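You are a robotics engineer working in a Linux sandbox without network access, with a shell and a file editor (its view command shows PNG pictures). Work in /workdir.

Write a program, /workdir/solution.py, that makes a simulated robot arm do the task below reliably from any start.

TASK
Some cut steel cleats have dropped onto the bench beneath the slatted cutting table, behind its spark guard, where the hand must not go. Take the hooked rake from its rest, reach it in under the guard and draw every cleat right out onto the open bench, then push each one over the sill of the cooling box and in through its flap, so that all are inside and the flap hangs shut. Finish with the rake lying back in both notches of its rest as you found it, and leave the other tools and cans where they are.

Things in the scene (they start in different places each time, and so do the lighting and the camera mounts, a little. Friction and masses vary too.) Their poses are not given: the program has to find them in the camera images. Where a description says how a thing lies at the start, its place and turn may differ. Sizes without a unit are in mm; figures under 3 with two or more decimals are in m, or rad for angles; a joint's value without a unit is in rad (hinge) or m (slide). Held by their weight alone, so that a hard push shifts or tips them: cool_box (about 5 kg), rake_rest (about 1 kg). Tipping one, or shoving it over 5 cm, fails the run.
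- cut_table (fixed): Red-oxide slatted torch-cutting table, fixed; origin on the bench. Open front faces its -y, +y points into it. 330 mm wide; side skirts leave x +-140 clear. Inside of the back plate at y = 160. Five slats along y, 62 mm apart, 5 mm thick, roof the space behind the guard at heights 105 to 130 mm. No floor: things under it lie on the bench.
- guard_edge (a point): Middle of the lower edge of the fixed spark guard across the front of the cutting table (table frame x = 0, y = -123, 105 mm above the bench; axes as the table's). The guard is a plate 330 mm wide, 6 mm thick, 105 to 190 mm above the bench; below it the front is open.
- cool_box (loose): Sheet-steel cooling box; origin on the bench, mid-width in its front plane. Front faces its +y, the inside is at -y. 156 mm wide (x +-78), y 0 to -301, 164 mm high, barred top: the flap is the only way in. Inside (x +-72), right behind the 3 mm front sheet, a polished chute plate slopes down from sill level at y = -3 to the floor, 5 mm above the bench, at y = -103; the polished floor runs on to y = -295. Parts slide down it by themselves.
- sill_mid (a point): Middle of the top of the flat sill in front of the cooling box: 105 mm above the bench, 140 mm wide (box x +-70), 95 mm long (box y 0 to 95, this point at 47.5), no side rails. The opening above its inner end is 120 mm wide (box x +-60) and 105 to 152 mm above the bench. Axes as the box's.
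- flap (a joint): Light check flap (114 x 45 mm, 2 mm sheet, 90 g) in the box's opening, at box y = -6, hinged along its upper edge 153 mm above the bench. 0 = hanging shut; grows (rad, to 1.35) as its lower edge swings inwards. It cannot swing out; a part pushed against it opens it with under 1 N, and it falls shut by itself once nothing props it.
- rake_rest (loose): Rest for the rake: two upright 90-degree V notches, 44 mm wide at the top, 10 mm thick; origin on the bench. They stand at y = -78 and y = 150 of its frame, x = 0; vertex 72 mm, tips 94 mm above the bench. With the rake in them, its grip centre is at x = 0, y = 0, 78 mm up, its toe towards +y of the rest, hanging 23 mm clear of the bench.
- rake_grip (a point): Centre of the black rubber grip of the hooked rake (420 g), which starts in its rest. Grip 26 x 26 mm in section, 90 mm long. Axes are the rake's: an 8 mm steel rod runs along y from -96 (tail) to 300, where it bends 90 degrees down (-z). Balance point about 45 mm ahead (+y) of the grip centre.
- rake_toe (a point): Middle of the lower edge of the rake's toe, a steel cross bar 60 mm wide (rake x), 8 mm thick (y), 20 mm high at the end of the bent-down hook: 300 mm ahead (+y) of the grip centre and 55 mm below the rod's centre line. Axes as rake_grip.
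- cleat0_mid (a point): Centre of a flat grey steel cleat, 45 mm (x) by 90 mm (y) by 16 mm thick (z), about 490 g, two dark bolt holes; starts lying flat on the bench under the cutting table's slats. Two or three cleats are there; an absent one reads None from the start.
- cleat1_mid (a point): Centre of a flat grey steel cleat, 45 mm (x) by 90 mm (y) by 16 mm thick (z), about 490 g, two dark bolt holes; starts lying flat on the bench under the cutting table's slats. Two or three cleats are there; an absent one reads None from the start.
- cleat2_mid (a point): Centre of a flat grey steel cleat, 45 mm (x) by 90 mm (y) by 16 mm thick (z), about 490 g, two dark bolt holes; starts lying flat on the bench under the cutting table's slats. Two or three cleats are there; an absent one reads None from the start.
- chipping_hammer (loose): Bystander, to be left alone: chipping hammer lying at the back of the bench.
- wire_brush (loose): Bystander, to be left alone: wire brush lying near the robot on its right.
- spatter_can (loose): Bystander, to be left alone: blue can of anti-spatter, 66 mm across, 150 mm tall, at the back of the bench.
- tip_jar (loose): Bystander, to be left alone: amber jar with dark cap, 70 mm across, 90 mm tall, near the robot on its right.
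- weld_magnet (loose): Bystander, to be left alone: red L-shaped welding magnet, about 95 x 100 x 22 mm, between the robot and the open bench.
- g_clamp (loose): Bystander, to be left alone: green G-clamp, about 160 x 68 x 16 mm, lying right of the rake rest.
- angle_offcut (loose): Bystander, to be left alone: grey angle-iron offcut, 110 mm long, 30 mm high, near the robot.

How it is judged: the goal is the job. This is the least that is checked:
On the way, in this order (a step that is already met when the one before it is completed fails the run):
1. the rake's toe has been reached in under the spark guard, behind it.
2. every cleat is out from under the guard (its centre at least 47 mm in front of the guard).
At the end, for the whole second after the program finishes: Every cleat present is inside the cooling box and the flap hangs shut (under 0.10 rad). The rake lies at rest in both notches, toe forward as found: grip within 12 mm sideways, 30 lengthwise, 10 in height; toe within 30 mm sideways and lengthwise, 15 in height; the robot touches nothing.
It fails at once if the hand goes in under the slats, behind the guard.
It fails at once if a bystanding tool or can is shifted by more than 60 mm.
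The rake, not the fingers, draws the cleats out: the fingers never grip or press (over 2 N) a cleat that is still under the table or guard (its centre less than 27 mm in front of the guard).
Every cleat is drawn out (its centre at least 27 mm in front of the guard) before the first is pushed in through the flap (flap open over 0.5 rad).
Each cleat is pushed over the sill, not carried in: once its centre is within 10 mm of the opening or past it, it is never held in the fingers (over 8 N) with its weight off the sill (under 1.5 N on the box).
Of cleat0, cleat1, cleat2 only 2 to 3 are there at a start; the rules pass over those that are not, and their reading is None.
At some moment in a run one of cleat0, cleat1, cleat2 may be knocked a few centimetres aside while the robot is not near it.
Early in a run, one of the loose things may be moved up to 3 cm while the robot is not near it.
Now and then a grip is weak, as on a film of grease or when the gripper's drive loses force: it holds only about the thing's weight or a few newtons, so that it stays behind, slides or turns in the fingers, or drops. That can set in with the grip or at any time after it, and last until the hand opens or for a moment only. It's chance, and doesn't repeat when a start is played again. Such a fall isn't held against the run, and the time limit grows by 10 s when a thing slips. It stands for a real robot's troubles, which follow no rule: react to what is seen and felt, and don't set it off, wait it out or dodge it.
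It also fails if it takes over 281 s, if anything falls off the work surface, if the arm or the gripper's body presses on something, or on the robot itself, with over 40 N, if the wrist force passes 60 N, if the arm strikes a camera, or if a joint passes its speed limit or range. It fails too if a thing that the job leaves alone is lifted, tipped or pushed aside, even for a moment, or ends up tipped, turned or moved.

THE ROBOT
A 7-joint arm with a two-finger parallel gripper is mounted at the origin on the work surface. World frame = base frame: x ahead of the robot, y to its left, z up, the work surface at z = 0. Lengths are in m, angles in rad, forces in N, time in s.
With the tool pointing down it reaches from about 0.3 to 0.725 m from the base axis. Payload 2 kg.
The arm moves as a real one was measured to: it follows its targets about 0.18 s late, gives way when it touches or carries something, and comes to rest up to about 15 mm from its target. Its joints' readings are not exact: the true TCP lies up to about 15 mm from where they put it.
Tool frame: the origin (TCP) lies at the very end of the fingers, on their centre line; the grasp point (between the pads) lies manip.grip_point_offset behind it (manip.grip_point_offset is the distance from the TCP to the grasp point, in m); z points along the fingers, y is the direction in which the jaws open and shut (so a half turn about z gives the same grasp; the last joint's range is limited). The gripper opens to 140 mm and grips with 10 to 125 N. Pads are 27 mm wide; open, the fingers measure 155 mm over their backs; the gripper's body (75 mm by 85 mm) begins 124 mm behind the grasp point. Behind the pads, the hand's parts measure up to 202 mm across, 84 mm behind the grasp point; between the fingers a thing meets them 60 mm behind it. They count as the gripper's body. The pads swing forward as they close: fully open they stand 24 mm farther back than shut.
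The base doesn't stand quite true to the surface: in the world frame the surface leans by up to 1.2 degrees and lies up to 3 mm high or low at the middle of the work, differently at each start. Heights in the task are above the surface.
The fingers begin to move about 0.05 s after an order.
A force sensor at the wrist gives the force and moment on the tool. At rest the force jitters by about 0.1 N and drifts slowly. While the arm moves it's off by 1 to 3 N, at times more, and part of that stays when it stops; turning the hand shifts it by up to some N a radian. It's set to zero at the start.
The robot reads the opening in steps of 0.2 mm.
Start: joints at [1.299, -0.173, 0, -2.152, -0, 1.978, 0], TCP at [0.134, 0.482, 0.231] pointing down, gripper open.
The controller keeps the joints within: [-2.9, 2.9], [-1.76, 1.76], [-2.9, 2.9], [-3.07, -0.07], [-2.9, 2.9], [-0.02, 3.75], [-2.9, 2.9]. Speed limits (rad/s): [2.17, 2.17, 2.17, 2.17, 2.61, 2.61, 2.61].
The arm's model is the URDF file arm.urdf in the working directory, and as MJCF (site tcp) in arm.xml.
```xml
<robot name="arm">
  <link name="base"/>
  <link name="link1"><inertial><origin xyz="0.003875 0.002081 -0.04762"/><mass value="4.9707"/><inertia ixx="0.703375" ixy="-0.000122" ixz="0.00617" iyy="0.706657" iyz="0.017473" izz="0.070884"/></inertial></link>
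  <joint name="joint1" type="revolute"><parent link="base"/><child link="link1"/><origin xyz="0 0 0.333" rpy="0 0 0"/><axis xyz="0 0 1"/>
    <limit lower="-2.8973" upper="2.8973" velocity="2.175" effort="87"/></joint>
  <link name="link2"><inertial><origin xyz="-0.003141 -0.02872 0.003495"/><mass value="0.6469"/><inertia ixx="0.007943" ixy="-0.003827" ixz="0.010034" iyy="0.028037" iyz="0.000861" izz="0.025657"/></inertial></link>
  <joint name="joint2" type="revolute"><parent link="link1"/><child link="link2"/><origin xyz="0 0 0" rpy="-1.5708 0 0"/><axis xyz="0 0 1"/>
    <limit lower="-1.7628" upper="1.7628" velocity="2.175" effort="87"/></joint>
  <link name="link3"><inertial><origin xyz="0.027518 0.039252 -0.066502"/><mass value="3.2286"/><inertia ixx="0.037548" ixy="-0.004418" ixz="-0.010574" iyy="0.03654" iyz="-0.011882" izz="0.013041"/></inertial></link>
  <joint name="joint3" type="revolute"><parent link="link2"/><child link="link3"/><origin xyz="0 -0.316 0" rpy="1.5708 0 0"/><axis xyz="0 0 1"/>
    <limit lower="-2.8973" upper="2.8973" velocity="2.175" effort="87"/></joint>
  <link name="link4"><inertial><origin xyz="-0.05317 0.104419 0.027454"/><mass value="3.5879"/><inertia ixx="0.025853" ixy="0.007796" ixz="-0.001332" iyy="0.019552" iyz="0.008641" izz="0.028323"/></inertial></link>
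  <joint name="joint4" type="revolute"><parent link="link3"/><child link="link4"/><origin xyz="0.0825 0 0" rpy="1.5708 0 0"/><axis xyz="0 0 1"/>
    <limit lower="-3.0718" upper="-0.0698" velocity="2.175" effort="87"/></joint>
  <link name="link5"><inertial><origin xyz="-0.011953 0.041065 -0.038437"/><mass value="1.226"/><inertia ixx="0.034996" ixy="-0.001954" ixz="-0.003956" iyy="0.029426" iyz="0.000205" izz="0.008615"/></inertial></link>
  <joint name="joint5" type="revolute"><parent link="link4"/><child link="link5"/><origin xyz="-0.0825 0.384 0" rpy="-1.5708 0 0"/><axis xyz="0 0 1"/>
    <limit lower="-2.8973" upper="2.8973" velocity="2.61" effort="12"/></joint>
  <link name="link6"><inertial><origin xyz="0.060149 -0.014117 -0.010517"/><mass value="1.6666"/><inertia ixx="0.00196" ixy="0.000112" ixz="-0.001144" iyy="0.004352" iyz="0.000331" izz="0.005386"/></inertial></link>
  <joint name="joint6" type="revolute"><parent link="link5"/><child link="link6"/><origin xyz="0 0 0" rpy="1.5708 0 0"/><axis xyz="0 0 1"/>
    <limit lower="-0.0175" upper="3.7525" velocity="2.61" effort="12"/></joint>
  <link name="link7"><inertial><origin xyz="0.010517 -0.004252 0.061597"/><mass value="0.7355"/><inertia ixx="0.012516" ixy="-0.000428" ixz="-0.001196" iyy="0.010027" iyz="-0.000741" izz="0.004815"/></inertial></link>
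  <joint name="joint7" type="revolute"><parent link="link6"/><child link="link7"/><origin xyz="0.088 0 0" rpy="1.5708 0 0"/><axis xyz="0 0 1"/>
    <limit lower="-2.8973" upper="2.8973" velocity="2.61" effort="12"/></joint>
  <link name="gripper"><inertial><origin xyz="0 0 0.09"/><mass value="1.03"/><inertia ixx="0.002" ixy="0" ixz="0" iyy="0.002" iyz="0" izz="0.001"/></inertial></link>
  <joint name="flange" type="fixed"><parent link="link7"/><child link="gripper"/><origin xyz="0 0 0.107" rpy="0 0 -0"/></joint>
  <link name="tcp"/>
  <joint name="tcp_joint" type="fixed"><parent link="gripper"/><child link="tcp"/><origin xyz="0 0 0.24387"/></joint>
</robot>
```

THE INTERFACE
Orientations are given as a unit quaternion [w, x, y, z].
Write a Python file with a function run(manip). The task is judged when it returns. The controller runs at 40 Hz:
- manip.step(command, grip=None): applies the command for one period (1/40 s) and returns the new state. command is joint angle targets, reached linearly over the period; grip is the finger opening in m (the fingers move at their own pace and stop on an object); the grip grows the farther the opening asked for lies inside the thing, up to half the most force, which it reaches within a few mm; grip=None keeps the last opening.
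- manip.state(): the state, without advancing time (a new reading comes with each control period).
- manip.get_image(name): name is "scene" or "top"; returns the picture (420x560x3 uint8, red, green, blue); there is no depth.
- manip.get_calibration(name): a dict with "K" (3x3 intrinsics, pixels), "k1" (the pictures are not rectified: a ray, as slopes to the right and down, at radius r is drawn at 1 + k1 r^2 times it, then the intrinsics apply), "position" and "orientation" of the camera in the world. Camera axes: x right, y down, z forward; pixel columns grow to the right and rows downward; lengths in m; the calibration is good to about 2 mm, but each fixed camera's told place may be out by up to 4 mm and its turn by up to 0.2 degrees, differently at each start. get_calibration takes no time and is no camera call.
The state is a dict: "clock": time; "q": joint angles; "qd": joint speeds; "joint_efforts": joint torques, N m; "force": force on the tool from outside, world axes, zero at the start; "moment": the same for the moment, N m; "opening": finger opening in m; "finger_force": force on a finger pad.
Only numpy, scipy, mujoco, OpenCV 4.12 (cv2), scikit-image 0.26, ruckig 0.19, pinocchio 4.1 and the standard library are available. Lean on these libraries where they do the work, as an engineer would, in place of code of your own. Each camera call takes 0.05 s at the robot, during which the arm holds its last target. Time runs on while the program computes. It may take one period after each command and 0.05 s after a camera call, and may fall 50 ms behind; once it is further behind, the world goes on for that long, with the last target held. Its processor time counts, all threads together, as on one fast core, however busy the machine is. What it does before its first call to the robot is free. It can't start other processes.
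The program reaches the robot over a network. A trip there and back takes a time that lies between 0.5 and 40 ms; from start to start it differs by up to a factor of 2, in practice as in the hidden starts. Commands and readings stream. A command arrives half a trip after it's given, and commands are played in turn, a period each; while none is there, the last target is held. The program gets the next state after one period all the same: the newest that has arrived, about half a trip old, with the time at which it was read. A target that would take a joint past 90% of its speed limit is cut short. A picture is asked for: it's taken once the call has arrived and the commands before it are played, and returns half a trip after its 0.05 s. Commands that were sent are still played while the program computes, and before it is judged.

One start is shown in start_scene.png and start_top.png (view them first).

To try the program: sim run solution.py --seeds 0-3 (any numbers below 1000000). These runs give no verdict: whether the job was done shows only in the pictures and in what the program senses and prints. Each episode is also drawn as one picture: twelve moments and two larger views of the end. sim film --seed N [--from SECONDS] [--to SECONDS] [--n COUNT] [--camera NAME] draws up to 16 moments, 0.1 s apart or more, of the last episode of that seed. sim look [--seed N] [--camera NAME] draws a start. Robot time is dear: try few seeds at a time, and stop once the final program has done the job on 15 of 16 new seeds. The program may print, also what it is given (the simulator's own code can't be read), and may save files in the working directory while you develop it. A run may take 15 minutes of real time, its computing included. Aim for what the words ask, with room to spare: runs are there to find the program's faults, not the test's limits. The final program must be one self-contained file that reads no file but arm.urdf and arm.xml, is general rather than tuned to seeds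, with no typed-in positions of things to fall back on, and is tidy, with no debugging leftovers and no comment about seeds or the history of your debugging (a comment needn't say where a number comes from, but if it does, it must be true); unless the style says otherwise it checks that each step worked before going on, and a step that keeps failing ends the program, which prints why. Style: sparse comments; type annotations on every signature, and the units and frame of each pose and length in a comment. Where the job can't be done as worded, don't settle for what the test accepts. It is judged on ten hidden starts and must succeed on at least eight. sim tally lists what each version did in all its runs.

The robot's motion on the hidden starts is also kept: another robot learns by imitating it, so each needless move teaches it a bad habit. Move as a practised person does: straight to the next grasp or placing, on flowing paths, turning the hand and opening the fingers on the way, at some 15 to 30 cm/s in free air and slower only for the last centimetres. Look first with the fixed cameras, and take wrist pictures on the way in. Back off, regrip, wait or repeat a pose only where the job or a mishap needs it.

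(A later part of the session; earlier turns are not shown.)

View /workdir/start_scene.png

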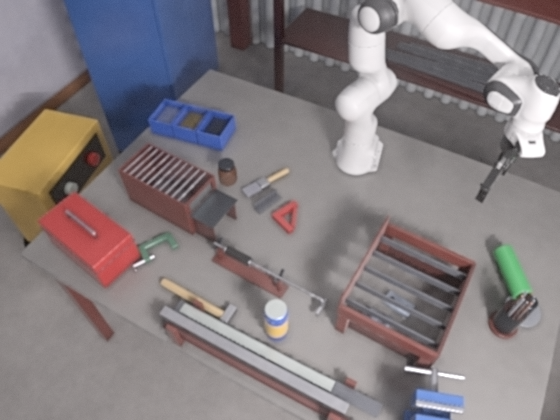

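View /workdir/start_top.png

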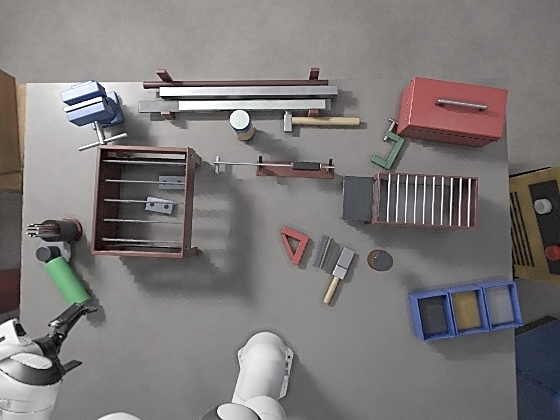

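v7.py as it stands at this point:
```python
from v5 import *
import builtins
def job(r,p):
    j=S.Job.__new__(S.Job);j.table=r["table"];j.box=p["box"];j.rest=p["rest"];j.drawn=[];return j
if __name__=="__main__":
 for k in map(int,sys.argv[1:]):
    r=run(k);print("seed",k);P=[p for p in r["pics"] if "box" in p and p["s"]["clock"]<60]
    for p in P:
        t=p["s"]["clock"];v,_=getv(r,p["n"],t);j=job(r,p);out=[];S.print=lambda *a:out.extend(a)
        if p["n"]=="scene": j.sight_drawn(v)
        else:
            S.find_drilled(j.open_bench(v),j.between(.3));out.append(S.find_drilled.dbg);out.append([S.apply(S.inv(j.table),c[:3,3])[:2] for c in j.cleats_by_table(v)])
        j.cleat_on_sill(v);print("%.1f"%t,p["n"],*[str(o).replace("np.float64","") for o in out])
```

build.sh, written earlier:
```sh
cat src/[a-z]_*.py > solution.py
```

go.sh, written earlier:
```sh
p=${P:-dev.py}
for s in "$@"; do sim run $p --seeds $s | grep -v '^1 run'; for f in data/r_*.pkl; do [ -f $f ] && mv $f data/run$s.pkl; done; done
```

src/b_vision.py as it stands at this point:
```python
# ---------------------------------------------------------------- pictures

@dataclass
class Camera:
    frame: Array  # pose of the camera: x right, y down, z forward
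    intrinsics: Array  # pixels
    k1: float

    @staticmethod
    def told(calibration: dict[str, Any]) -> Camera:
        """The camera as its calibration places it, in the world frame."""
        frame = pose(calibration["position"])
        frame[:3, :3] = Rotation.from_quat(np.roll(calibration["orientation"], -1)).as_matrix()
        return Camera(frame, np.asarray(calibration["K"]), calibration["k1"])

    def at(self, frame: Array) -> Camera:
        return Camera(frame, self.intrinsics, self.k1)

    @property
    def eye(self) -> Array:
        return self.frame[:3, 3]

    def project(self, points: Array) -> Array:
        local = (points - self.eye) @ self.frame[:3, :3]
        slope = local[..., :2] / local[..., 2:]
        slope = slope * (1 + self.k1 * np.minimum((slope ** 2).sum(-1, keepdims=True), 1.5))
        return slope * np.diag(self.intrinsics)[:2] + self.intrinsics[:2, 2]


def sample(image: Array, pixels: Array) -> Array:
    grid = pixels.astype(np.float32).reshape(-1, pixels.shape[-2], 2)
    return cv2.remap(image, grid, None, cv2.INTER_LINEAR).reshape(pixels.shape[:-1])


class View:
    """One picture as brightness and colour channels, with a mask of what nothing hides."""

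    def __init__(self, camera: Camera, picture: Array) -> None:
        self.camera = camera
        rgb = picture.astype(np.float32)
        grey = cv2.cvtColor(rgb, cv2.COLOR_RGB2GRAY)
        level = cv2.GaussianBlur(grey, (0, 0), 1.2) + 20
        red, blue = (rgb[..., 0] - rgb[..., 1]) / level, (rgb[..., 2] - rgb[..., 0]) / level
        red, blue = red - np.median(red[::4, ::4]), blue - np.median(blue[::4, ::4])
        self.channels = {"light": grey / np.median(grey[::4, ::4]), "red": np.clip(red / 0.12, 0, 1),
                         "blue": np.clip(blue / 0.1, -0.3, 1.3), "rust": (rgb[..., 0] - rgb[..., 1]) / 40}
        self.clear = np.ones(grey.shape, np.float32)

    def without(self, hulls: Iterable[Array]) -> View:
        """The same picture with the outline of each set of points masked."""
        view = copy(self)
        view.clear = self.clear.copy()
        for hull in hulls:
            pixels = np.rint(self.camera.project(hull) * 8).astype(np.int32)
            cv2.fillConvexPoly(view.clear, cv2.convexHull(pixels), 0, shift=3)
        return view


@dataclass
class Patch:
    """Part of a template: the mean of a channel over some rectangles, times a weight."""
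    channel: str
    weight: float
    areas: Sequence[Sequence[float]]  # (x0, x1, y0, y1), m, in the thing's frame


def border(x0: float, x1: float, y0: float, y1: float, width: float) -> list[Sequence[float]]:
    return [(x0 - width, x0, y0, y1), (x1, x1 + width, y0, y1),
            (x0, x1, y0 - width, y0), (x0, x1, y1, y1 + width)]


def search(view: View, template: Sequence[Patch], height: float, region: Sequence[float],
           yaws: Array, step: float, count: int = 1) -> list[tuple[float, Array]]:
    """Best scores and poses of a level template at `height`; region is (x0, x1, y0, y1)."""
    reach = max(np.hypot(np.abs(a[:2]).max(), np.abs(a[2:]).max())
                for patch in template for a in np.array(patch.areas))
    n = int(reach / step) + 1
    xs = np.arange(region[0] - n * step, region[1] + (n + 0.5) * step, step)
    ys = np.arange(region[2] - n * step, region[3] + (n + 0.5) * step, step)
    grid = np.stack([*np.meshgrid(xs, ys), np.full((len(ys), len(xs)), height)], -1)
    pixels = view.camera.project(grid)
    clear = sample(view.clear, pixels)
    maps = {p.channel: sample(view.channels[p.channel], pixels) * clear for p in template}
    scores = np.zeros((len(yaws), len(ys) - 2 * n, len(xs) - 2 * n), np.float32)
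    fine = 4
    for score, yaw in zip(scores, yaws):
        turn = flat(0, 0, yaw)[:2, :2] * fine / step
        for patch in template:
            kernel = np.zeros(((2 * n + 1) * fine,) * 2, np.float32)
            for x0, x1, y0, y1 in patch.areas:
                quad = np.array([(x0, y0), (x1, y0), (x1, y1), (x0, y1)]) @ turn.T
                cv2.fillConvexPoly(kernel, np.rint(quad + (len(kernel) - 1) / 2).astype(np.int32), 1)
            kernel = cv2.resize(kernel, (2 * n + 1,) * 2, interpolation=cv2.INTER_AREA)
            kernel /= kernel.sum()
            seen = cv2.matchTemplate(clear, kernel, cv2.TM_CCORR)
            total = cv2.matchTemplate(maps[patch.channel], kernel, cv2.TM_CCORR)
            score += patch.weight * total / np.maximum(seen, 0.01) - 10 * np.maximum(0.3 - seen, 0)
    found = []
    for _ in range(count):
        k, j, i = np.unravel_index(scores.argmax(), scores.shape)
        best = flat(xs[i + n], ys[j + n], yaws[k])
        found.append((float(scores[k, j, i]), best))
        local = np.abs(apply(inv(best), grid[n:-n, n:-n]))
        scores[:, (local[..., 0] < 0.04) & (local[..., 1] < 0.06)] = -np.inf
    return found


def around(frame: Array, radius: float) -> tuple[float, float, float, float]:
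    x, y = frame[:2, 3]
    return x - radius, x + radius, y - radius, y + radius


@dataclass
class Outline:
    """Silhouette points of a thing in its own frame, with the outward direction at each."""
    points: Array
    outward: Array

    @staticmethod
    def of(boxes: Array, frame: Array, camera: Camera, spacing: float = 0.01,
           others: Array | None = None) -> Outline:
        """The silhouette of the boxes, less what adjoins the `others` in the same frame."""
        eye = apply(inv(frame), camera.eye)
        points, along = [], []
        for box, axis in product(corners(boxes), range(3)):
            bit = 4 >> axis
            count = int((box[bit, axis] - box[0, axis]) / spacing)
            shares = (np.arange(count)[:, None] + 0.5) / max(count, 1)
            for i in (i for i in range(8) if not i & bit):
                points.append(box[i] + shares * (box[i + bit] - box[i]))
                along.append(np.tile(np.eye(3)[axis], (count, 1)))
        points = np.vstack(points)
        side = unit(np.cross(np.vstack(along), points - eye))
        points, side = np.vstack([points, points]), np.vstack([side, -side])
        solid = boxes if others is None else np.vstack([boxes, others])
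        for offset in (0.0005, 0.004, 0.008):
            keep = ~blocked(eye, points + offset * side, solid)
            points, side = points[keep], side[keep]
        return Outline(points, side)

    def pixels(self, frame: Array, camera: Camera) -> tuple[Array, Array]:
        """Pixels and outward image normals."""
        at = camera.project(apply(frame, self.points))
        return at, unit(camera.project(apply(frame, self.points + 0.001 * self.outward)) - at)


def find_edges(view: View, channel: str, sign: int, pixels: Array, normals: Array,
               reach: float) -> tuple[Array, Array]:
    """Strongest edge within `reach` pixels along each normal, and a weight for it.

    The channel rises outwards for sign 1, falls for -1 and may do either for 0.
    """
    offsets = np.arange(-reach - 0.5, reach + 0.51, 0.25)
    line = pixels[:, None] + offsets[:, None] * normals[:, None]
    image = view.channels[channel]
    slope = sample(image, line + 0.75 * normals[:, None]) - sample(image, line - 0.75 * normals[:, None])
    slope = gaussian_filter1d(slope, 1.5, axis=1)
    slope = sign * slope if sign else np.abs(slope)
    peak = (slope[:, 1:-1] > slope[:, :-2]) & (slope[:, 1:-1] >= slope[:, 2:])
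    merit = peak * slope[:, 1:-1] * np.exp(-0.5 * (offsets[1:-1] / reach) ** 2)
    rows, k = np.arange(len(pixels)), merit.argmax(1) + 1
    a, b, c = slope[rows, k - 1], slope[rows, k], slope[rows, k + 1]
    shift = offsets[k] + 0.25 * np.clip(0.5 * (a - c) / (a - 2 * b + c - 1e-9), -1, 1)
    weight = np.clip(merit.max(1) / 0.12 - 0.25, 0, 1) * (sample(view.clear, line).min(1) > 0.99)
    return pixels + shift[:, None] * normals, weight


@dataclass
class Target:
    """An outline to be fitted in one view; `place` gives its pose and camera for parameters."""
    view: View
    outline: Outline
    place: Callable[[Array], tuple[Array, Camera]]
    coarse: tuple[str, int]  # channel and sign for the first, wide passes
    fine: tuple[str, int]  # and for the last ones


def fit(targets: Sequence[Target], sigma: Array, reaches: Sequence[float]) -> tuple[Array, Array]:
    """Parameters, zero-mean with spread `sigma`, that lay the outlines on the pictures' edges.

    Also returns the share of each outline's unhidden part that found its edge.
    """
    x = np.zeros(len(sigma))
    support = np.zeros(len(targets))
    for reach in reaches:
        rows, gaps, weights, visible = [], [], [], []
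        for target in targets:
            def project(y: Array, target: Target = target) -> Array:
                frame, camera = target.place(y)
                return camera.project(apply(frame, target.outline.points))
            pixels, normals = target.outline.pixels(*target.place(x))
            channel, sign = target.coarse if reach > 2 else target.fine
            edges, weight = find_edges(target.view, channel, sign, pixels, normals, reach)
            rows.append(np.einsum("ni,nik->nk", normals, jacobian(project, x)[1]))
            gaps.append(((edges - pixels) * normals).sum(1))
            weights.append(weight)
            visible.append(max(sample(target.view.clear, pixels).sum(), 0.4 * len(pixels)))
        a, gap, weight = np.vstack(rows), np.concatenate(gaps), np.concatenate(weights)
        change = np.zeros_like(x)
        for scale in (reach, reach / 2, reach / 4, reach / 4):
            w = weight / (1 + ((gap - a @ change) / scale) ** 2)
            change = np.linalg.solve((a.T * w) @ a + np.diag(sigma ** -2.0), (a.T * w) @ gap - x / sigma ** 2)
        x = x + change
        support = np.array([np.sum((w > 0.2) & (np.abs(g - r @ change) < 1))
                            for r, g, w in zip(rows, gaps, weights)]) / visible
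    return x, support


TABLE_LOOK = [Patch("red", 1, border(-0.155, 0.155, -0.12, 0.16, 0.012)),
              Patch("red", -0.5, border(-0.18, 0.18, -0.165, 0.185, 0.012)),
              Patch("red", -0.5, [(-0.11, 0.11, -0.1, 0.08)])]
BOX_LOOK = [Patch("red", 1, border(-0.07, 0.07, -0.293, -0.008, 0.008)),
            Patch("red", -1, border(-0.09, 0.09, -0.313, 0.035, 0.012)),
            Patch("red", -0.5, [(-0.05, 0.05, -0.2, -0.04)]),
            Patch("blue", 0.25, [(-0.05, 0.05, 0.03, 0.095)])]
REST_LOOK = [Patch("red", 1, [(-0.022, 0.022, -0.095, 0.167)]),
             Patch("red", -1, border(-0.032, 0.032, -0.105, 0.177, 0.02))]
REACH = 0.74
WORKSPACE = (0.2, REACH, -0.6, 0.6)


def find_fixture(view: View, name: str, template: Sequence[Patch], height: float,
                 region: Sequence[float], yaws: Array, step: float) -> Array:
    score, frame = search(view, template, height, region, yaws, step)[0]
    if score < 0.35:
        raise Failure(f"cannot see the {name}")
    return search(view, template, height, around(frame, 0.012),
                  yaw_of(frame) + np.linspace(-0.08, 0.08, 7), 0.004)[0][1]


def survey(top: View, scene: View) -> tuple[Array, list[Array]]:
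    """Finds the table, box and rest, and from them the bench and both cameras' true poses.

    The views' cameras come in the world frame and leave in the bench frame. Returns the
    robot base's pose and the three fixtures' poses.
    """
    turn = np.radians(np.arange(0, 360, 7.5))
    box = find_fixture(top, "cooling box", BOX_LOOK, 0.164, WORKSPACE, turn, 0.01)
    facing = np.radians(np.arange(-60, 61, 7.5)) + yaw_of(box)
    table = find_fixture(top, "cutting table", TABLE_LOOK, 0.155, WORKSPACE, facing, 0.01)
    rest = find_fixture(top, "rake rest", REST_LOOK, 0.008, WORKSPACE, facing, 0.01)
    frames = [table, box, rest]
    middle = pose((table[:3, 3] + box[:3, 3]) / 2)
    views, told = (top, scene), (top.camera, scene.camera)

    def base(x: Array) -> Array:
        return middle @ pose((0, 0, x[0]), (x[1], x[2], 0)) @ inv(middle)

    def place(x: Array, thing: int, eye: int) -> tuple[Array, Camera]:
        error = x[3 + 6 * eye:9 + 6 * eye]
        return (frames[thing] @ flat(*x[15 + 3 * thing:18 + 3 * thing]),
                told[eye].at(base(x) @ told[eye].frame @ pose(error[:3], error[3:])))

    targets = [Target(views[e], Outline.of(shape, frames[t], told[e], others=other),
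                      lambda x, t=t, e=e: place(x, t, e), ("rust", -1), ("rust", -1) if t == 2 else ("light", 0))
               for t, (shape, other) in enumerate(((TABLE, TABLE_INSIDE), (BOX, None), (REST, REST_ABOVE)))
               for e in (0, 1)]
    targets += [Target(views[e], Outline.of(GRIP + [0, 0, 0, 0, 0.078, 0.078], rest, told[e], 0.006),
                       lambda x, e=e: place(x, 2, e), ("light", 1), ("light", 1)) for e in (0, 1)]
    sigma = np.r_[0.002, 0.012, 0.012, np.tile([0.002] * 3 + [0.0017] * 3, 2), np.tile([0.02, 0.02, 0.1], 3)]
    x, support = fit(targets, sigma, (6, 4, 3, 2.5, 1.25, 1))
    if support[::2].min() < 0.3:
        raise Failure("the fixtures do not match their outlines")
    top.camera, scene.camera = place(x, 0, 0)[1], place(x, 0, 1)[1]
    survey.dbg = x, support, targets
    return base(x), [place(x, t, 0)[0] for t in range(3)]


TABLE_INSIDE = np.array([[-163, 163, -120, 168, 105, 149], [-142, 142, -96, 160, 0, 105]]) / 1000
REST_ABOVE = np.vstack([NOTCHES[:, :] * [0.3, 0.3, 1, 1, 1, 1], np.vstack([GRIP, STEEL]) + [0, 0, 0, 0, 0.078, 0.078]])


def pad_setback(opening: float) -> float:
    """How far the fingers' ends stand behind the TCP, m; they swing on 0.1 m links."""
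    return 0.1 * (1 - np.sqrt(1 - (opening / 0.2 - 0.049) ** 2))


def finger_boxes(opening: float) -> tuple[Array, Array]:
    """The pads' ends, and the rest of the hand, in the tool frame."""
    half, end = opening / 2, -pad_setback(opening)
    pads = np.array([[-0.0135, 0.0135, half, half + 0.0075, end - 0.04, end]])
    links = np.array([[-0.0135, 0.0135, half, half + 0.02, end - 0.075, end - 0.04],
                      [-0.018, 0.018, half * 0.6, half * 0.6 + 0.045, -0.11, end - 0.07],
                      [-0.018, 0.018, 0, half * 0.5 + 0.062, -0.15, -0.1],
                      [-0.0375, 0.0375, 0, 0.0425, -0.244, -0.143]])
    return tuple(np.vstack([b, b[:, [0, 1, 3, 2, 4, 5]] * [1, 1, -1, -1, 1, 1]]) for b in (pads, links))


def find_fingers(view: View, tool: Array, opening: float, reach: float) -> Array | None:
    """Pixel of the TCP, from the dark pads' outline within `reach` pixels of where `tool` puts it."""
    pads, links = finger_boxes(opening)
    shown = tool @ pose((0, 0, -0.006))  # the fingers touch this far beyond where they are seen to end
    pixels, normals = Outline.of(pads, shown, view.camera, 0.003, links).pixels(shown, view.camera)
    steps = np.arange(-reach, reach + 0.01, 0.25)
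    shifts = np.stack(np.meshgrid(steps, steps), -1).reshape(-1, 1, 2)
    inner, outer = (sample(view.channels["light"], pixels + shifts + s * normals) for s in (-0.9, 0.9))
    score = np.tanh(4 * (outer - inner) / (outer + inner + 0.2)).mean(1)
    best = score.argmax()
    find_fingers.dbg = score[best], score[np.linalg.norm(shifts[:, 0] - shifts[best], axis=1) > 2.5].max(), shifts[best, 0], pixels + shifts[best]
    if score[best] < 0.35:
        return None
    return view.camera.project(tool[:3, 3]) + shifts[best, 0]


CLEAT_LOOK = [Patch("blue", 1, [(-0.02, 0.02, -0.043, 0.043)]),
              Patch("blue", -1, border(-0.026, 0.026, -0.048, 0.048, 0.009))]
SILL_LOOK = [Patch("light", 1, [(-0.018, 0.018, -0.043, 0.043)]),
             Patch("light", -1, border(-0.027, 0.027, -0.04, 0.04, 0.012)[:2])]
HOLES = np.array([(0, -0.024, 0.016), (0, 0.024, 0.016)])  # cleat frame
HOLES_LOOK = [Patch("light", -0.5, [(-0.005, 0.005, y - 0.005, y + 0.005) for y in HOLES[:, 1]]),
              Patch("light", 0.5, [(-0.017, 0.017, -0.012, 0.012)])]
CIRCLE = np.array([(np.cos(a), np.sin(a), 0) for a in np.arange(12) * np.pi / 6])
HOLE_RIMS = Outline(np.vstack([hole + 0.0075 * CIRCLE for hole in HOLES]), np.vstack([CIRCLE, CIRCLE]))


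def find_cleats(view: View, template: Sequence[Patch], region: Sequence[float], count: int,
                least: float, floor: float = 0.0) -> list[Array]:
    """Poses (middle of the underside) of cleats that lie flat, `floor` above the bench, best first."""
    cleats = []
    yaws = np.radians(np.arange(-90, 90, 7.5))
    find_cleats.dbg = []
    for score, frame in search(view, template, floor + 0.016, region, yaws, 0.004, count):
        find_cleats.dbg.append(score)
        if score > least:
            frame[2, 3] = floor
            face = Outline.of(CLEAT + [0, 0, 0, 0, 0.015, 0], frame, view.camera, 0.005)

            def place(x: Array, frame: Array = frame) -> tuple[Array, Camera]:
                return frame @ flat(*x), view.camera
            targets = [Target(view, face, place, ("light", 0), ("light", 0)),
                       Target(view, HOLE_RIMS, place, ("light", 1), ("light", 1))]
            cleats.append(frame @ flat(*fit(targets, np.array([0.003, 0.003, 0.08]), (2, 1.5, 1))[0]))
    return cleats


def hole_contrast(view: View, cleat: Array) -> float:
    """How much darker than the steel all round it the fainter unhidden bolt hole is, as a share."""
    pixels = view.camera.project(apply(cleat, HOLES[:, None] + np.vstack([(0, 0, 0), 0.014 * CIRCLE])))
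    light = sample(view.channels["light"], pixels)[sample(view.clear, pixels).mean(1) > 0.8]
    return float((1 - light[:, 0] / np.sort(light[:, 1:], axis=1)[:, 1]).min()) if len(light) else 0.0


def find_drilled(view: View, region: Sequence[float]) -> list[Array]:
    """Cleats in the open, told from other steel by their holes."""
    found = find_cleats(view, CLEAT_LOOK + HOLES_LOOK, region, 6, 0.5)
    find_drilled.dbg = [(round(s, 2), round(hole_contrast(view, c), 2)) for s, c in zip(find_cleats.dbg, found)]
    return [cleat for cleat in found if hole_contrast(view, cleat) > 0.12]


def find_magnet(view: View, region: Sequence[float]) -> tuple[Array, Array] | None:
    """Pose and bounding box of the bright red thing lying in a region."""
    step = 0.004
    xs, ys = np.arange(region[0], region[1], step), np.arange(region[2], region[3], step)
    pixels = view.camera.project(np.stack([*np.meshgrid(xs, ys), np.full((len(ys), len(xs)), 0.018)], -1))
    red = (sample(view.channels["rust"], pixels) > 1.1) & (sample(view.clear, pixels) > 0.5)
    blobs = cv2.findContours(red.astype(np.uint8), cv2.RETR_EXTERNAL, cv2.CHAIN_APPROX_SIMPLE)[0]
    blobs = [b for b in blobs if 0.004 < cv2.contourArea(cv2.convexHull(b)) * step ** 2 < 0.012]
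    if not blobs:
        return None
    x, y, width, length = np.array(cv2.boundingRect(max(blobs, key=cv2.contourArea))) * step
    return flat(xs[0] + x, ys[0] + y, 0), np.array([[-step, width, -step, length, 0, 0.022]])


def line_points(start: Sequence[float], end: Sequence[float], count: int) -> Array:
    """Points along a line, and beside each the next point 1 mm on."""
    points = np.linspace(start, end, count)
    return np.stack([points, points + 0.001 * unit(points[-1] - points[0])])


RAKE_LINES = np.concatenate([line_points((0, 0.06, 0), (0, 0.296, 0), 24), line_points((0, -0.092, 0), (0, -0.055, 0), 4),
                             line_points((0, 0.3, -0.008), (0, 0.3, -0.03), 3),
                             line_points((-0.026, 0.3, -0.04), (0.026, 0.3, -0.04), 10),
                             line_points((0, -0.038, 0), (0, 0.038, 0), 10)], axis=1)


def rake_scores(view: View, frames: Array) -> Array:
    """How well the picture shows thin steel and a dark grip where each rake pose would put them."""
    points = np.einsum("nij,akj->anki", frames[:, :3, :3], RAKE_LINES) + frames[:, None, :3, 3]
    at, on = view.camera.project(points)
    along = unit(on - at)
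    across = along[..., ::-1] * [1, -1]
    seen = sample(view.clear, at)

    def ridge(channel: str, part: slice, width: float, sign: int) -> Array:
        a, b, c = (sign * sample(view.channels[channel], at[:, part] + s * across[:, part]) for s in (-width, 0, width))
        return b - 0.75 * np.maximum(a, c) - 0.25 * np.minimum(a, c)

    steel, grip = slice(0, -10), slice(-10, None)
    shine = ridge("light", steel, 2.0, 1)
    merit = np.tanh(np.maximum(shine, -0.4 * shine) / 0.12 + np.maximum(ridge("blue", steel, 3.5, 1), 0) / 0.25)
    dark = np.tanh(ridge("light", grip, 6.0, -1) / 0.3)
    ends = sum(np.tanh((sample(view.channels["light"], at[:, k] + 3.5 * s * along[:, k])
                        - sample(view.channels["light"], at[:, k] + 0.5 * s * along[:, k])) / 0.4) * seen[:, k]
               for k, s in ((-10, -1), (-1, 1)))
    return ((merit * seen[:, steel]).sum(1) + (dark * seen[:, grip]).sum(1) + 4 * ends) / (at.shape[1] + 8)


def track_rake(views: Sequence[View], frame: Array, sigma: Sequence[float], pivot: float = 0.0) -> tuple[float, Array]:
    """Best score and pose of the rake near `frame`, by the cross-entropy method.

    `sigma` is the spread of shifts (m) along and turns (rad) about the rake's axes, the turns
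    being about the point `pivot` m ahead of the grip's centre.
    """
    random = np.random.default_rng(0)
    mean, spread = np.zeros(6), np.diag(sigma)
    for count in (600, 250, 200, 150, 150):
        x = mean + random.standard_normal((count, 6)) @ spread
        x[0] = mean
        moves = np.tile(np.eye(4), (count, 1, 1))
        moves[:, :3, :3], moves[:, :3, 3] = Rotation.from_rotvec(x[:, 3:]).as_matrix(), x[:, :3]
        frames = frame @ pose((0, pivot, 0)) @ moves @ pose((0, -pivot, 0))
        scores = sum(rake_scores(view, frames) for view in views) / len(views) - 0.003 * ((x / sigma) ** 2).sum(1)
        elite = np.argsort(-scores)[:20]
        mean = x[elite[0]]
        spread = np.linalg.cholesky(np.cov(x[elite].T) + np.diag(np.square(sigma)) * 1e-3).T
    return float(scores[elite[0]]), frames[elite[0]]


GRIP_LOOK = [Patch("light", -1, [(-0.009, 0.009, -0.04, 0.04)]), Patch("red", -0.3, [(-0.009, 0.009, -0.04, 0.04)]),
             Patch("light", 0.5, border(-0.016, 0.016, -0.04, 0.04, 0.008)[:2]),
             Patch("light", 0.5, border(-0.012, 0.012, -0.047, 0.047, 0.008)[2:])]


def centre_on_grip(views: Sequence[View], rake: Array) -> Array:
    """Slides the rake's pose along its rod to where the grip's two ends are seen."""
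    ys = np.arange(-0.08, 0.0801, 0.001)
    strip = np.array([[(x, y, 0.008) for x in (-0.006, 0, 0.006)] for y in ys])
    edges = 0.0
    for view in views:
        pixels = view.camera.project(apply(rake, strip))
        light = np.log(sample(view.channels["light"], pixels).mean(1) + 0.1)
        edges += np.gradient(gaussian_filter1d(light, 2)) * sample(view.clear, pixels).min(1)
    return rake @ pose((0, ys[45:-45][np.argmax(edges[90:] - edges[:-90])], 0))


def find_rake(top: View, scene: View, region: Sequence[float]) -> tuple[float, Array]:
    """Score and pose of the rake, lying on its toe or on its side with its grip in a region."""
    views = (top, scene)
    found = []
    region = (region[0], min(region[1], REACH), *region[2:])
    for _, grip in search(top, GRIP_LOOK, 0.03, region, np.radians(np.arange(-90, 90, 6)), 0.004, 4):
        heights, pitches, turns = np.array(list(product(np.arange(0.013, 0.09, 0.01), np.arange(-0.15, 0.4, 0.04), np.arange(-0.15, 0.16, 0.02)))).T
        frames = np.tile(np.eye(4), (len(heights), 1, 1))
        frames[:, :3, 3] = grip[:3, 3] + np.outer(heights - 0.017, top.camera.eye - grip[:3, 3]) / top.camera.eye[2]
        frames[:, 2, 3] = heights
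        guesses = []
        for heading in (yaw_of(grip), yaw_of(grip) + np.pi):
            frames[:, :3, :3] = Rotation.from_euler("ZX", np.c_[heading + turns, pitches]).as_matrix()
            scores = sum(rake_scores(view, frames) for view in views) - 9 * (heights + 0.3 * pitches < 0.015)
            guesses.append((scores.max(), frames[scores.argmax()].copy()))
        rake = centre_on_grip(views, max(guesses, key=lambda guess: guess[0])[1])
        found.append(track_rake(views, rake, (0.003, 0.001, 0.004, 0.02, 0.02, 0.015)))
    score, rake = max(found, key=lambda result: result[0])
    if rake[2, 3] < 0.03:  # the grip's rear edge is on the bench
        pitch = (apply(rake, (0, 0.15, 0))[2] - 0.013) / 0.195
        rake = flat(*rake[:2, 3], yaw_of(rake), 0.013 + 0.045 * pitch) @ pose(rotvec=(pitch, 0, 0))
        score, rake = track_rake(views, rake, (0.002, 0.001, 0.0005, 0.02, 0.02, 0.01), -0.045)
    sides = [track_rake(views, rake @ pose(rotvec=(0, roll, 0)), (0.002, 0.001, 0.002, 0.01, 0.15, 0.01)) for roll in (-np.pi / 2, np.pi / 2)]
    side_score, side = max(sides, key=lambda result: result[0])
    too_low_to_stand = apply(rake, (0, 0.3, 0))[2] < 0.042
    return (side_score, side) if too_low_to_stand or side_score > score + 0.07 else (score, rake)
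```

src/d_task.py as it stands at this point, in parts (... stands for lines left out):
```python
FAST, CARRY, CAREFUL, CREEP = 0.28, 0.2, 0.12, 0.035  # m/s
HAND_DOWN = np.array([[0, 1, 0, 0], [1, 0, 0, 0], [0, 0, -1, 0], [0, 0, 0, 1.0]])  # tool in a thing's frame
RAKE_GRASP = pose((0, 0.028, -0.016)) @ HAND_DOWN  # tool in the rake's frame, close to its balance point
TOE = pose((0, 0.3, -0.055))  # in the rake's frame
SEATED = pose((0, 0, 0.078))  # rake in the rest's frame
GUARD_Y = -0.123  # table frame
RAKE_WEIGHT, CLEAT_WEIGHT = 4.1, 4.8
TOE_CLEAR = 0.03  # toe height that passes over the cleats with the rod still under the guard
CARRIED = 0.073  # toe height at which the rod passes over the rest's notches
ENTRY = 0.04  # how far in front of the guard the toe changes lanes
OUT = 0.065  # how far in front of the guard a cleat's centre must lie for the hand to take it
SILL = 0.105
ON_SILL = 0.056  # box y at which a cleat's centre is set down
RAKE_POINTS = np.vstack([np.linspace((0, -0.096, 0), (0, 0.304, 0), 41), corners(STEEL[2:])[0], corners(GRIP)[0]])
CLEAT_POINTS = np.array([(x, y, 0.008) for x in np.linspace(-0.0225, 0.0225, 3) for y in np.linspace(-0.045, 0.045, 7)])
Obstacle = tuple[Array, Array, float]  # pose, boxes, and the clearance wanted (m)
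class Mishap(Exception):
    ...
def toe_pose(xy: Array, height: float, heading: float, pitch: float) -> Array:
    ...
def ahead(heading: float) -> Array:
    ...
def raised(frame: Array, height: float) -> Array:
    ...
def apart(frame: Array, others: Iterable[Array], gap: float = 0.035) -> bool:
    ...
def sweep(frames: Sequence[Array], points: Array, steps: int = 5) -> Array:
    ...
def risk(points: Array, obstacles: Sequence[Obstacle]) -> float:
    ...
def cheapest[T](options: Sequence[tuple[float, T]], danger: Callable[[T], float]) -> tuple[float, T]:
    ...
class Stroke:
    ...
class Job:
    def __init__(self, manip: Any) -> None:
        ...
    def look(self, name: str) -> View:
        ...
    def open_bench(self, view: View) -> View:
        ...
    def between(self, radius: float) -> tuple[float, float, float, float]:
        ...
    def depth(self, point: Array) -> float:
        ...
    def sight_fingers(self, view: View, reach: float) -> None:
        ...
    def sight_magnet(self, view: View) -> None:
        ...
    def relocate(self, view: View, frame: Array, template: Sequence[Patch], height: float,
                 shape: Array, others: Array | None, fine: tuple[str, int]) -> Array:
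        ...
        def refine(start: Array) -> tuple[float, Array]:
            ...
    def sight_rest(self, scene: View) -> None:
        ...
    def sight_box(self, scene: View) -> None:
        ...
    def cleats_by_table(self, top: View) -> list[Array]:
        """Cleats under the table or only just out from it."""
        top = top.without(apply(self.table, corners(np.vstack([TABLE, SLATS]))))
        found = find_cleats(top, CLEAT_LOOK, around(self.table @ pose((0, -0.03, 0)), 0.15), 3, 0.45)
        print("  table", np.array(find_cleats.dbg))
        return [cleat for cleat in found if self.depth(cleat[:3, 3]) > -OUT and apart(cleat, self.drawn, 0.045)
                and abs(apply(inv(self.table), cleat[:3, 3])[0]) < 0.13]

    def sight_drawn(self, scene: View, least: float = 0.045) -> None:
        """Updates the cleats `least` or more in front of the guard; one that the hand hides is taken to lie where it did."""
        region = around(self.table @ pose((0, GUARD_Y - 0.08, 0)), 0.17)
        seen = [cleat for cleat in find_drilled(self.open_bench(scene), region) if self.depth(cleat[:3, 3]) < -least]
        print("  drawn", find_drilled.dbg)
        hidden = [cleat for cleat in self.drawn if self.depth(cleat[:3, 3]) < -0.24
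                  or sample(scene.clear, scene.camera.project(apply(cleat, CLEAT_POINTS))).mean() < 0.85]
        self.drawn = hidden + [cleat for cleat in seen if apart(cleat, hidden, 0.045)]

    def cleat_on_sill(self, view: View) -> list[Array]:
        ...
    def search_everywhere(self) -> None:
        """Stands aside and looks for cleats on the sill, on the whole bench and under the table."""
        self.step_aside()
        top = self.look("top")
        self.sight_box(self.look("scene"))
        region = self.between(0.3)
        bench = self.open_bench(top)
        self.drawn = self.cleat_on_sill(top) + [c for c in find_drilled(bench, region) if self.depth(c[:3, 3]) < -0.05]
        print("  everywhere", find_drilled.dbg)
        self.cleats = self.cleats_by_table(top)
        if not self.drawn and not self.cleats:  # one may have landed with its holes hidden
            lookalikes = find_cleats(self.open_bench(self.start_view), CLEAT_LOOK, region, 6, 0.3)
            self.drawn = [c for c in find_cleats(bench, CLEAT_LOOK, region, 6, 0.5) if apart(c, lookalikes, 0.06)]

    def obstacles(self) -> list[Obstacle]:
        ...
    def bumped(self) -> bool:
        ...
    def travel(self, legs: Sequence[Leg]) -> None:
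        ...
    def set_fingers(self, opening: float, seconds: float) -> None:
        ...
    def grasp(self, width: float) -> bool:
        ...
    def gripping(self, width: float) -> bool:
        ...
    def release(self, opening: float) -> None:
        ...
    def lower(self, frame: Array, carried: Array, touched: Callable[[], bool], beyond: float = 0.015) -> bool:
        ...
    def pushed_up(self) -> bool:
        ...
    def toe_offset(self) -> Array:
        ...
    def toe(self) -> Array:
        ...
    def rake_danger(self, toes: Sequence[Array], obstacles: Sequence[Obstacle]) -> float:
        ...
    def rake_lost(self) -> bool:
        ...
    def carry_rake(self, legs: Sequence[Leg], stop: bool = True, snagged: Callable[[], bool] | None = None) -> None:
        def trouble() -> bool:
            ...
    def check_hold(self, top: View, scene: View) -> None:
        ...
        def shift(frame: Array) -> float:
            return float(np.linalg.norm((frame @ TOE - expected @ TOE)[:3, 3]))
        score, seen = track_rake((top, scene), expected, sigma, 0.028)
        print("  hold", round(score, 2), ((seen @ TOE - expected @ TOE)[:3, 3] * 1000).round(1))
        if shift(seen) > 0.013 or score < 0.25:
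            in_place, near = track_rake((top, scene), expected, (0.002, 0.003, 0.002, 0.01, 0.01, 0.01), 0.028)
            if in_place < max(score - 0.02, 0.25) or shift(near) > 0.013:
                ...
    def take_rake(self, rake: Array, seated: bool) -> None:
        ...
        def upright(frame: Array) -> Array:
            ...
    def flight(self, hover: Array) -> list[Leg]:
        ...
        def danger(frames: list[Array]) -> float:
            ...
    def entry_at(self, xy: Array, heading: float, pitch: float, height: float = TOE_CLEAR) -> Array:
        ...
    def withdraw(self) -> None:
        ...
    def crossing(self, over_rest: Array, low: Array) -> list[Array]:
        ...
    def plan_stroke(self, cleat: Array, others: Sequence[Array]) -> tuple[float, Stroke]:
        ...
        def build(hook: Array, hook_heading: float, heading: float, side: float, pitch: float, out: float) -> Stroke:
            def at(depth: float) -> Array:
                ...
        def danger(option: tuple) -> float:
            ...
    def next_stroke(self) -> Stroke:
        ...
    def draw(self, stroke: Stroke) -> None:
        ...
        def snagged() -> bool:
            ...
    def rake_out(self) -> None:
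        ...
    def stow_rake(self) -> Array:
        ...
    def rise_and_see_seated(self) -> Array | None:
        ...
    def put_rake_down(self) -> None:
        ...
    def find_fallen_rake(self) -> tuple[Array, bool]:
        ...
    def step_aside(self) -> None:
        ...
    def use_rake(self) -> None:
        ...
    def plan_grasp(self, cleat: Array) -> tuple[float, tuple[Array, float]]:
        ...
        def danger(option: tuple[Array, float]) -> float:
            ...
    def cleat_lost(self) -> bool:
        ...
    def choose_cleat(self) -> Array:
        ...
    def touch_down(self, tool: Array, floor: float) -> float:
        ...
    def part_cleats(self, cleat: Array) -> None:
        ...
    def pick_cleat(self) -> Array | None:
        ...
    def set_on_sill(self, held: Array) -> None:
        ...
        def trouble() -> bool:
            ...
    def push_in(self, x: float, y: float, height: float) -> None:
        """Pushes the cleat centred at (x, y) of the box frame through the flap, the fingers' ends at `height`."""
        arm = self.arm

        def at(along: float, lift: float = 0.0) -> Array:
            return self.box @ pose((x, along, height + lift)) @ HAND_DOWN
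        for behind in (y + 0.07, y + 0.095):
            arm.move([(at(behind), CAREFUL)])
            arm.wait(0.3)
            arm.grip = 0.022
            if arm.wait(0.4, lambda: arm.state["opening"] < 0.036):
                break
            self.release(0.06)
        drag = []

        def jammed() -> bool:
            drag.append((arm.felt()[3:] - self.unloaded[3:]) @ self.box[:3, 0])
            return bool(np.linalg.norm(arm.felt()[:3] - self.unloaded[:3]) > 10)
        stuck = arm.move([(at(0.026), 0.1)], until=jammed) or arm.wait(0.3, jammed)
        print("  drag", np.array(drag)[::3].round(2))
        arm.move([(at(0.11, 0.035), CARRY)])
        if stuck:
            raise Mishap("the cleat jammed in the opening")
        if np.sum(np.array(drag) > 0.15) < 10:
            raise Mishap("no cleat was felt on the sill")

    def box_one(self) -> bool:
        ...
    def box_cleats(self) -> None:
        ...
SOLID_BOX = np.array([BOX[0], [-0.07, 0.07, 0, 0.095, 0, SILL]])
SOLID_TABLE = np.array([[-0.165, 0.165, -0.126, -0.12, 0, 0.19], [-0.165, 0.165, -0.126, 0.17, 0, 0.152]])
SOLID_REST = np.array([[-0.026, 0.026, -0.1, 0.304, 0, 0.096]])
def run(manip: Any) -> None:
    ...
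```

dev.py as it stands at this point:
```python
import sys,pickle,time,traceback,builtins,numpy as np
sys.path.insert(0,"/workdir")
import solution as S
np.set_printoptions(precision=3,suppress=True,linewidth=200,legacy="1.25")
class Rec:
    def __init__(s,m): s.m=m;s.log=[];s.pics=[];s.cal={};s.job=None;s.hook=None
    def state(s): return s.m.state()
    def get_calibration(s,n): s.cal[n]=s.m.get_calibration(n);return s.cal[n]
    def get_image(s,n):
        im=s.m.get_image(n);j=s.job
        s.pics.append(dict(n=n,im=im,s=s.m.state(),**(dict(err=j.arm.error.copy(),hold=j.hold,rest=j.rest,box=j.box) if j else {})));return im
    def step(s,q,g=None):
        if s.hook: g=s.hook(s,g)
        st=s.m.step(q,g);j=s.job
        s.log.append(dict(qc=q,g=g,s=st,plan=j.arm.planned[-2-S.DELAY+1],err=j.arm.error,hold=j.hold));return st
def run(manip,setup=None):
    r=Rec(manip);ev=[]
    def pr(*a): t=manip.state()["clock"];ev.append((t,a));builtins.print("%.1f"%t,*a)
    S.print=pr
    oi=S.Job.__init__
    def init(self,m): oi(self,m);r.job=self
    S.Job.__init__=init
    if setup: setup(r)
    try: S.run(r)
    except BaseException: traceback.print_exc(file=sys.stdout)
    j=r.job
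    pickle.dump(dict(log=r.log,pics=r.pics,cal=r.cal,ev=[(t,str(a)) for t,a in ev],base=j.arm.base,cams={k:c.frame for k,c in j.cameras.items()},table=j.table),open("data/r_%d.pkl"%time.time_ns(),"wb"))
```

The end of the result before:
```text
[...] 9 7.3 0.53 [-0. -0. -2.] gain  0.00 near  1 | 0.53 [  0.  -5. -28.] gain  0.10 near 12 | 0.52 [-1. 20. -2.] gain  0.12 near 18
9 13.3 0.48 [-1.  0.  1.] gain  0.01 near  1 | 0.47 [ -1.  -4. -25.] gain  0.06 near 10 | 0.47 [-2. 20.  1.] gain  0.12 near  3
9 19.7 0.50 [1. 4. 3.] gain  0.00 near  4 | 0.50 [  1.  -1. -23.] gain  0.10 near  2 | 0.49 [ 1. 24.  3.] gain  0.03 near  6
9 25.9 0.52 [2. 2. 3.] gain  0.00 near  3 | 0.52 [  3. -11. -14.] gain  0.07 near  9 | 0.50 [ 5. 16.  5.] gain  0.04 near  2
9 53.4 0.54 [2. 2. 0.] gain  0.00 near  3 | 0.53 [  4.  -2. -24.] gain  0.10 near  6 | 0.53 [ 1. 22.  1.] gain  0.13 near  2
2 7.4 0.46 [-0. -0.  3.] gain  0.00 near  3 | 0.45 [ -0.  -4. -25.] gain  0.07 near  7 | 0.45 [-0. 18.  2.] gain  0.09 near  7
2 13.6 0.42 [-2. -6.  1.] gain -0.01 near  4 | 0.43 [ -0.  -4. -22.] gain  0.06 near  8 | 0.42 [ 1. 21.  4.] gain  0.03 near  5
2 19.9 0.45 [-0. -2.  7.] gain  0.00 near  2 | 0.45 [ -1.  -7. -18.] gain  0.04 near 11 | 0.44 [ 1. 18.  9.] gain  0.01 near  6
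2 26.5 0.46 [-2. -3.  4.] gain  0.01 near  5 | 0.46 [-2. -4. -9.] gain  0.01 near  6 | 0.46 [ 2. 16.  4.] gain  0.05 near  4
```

```bash
cd /workdir; python - <<'E'
s=open("src/b_vision.py").read()
s=s.replace("def find_drilled(view: View, region: Sequence[float])","def find_drilled(view: View, region: Sequence[float], contrast: float)").replace("hole_contrast(view, cleat) > 0.12","hole_contrast(view, cleat) > contrast")
open("src/b_vision.py","w").write(s)
s=open("src/d_task.py").read()
s=s.replace("find_drilled(self.open_bench(scene), region)","find_drilled(self.open_bench(scene), region, 0.12)").replace("find_drilled(bench, region)","find_drilled(bench, region, 0.3)")
s=s.replace("around(self.table @ pose((0, -0.03, 0)), 0.15), 3, 0.45)","around(self.table @ pose((0, -0.07, 0)), 0.2), 5, 0.45)").replace("max(score - 0.02, 0.25)","max(score - 0.025, 0.25)")
open("src/d_task.py","w").write(s)
s=open("dev.py").read()
s=s.replace("def run(manip,setup=None):","def run(manip,setup=None,limit=3):").replace('''builtins.print("%.1f"%t,*a)''','''(builtins.print("%.1f"%t,*[str(x).replace("np.float64","") for x in a]) if not str(a[0]).startswith(QUIET) else 0);assert sum("again" in str(e[1][0]) for e in ev)<limit''').replace("class Rec:",'QUIET=("  reloc","  table","  drawn")\nclass Rec:')
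open("dev.py","w").write(s)
E
sh build.sh; python v7.py 9 | grep top | cut -c1-260;  sh go.sh 1 9
```

```text
seed 1: ran (43.94 s, 1.88 s of it while the program computed)
  peaks (forces smoothed over 0.04 s; joint_speed as a share of its limit): {'wrist_N': 11.49, 'joint_speed': 0.47}
  printed:
    5.7   grasp [  0.3  27.  -17.3]
    6.4   stroke 1.53 [-0.15, -0.15, -0.15] -0.21
    7.6   hold 0.6 [1.1 1.8 1.2]
    8.1   stroke 1.49 [-0.15, -0.15, -0.15] -0.21
    10.6   toe touch 1.2
    13.9   hold 0.51 [-0.8  1.6 -1. ]
    14.0   stroke 0.06 [0.0, 0.0, 0.0] -0.21
    16.8   toe touch 2.3
    19.9   hold 0.58 [ 0.8  2.7 -0.8]
    22.1   stow [ 2.3 -0.7 -0.4]
    23.3   seated 0.67 [ 1.7  0.1 -0. ]
    24.9   pick 0.0 [-0. -0.] 0.07
    26.2   touch 3.3
    29.5   sill [ 1.6 -1.6 -1.8]
    32.1   drag [-0.   -0.02 -0.03 -0.03  0.03  0.06  0.05  0.55  0.44  0.37  0.47  0.47  0.49  0.49  0.45  0.45  0.45  0.29]
    34.2   pick 0.0 [-0.1  0. ] 0.07
    35.6   touch -0.6
    38.9   sill [ 0.9 -1.8 -1.1]
    41.5   drag [-0.08 -0.11 -0.12 -0.12 -0.06 -0.03 -0.05 -0.08  0.74  0.17  0.3   0.28  0.32  0.33  0.32  0.23  0.26  0.2 ]
    42.6   on sill [0.036] []
    42.6 done
seed 1 drawn, picture: /workdir/pics/film_23_1.png
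seed 9: ran (61.53 s, 1.93 s of it while the program computed)
  peaks (forces smoothed over 0.04 s; joint_speed as a share of its limit): {'wrist_N': 15.38, 'joint_speed': 0.51}
  printed:
    5.6   grasp [  0.3  27.5 -16.7]
    6.0   stroke 0.01 [0.0, 0.0, -0.0] -0.04
    7.5   hold 0.52 [3.7 1.3 3.5]
    7.6   stroke 0.01 [0.0, 0.0, -0.0] -0.04
    10.2   toe touch 0.5
    13.6   hold 0.49 [2.  1.3 1.4]
    13.8   stroke 0.71 [-0.05, -0.05, -0.05] -0.04
    16.8   toe touch 1.3
    20.0   hold 0.49 [ 1.   1.3 -1.6]
    20.2   stroke 1.04 [-0.1, -0.1, -0.1] -0.04
    23.1   toe touch 1.3
    26.3   hold 0.51 [ 4.7 -5.7 12.7]
    29.2   stow [-0.5  0.3 -0. ]
    30.5   seated 0.57 [-0.8  0.3  0.6]
    32.4   pick 0.0 [ 0.3 -0.4] 0.07
    33.8   touch -0.3
    37.2   sill [ 0.4 -1.9 -0.1]
    39.8   drag [-0.04 -0.06 -0.04 -0.06 -0.01  0.04  0.02  0.15  0.22  0.38  0.34  0.39  0.4   0.4   0.35  0.33  0.28 -0.12]
    42.0   pick 0.0 [0.  0.3] 0.07
    43.4   touch -0.4
    46.8   sill [-0.1 -2.2  0.7]
    49.5   drag [-0.1  -0.11 -0.1  -0.12 -0.06 -0.01 -0.04 -0.07  0.06  0.24  0.29  0.29  0.31  0.3   0.26  0.23  0.18 -0.11]
    51.7   pick 0.0 [0. 0.] 0.07
    53.1   touch -0.8
    56.5   sill [-0.1 -1.3  1.3]
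    59.1   drag [-0.08 -0.1  -0.09 -0.11 -0.05  0.   -0.02 -0.06  0.67  0.25  0.35  0.35  0.37  0.36  0.33  0.29  0.25 -0.05]
    60.1   on sill [0.135] []
    60.1 done
seed 9 drawn, picture: /workdir/pics/film_24_9.png
Traceback (most recent call last):
  File "/workdir/v7.py", line 12, in <module>
    S.find_drilled(j.open_bench(v),j.between(.3));out.append(S.find_drilled.dbg);out.append([S.apply(S.inv(j.table),c[:3,3])[:2] for c in j.cleats_by_table(v)])
    ~~~~~~~~~~~~~~^^^^^^^^^^^^^^^^^^^^^^^^^^^^^^^
TypeError: find_drilled() missing 1 required positional argument: 'contrast'
```

```bash
cd /workdir; python - <<'E'
s=open("src/d_task.py").read()
s=s.replace('''        drag = []

        def jammed() -> bool:
            drag.append((arm.felt()[3:] - self.unloaded[3:]) @ self.box[:3, 0])''','''        idle, drag = arm.felt(), []

        def jammed() -> bool:
            drag.append((arm.felt()[3:] - idle[3:]) @ self.box[:3, 0])''').replace("np.array(drag) > 0.15) < 10","np.array(drag) > 0.12) < 10").replace("or arm.wait(0.3, jammed)","or arm.wait(0.4, jammed)")
open("src/d_task.py","w").write(s)
s=open("dev.py").read()
s=s.replace("    j=r.job\n    pickle","    j=r.job\n    try: r.get_image('top');r.get_image('scene')\n    except BaseException: pass\n    pickle")
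s+='''
def faults(plan):
    """plan: (method, nth call, delay, kind, duration)"""
    def setup(r):
        act=[]
        for name in {p[0] for p in plan}:
            def mk(name,f,cnt=[0]):
                cnt=[0]
                def w(self,*a,**k):
                    cnt[0]+=1
                    for p in plan:
                        if p[0]==name and p[1]==cnt[0]: act.append([r.state()["clock"]+p[2],p[3],p[4],None])
                    return f(self,*a,**k)
                return w
            setattr(S.Job,name,mk(name,getattr(S.Job,name)))
        def hook(r,g):
            st=r.state();t=st["clock"]
            for a in act[:]:
                if t>=a[0]:
                    if a[3] is None: a[3]=0.045 if g>0.02 else 0.026;builtins.print("%.1f"%t,"INJECT",a[1])
                    if t>a[0]+a[2] or g>0.05: act.remove(a);continue
                    return a[3]+(0.004 if a[1]=="drop" else -0.0002)
            return g
        r.hook=hook
    return setup
'''
open("dev.py","w").write(s)
E
sh build.sh
mk(){ printf 'import sys\nsys.path.insert(0,"/workdir")\nimport dev\ndef run(manip): dev.run(manip,dev.faults(%s),%s)\n' "$2" "$3" > $1; }
mk fa.py '[("rake_out",1,0.7,"weak",99),("draw",2,4.0,"drop",0.5),("set_on_sill",1,1.2,"drop",0.5),("set_on_sill",3,2.1,"drop",0.5)]' 7
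P=fa.py sh go.sh 3
```

```text
seed 3: ran (36.01 s, 3.25 s of it while the program computed)
  peaks (forces smoothed over 0.04 s; joint_speed as a share of its limit): {'wrist_N': 5.27, 'joint_speed': 0.5}
  printed:
    5.5   grasp [  0.3  26.  -17.3]
    5.9   stroke 0.08 [-0.05, -0.05, -0.05] -0.21
    6.6 INJECT weak
    8.0   hold 0.56 [ -0.7 -10.3 -28.2]
    8.1 the rake shifted in the fingers; taking it up again
    13.7   fallen 0.7 [ 0.488 -0.125  0.018] [0.114 0.016 0.261]
    17.4   grasp [ -0.1  26.9 -13.6]
    18.4   stroke 0.08 [-0.05, -0.05, -0.05] -0.21
    19.7   hold 0.52 [-2.2  1.7 -1. ]
    19.8   stroke 0.08 [-0.05, -0.05, -0.05] -0.21
    22.5   toe touch -3.1
    25.9   hold 0.5 [-3.9 -0.   1.6]
    26.0   stroke 0.58 [-0.05, -0.05, -0.05] -0.04
    29.0   toe touch -3.4
    30.0 INJECT drop
    30.7 the rake slipped; taking it up again
    34.5   fallen 0.29 [ 0.341 -0.132  0.015] [ 0.914  1.273 -0.909]
    34.5 stopped: cannot find the rake
seed 3 drawn, picture: /workdir/pics/film_25_3.png
```

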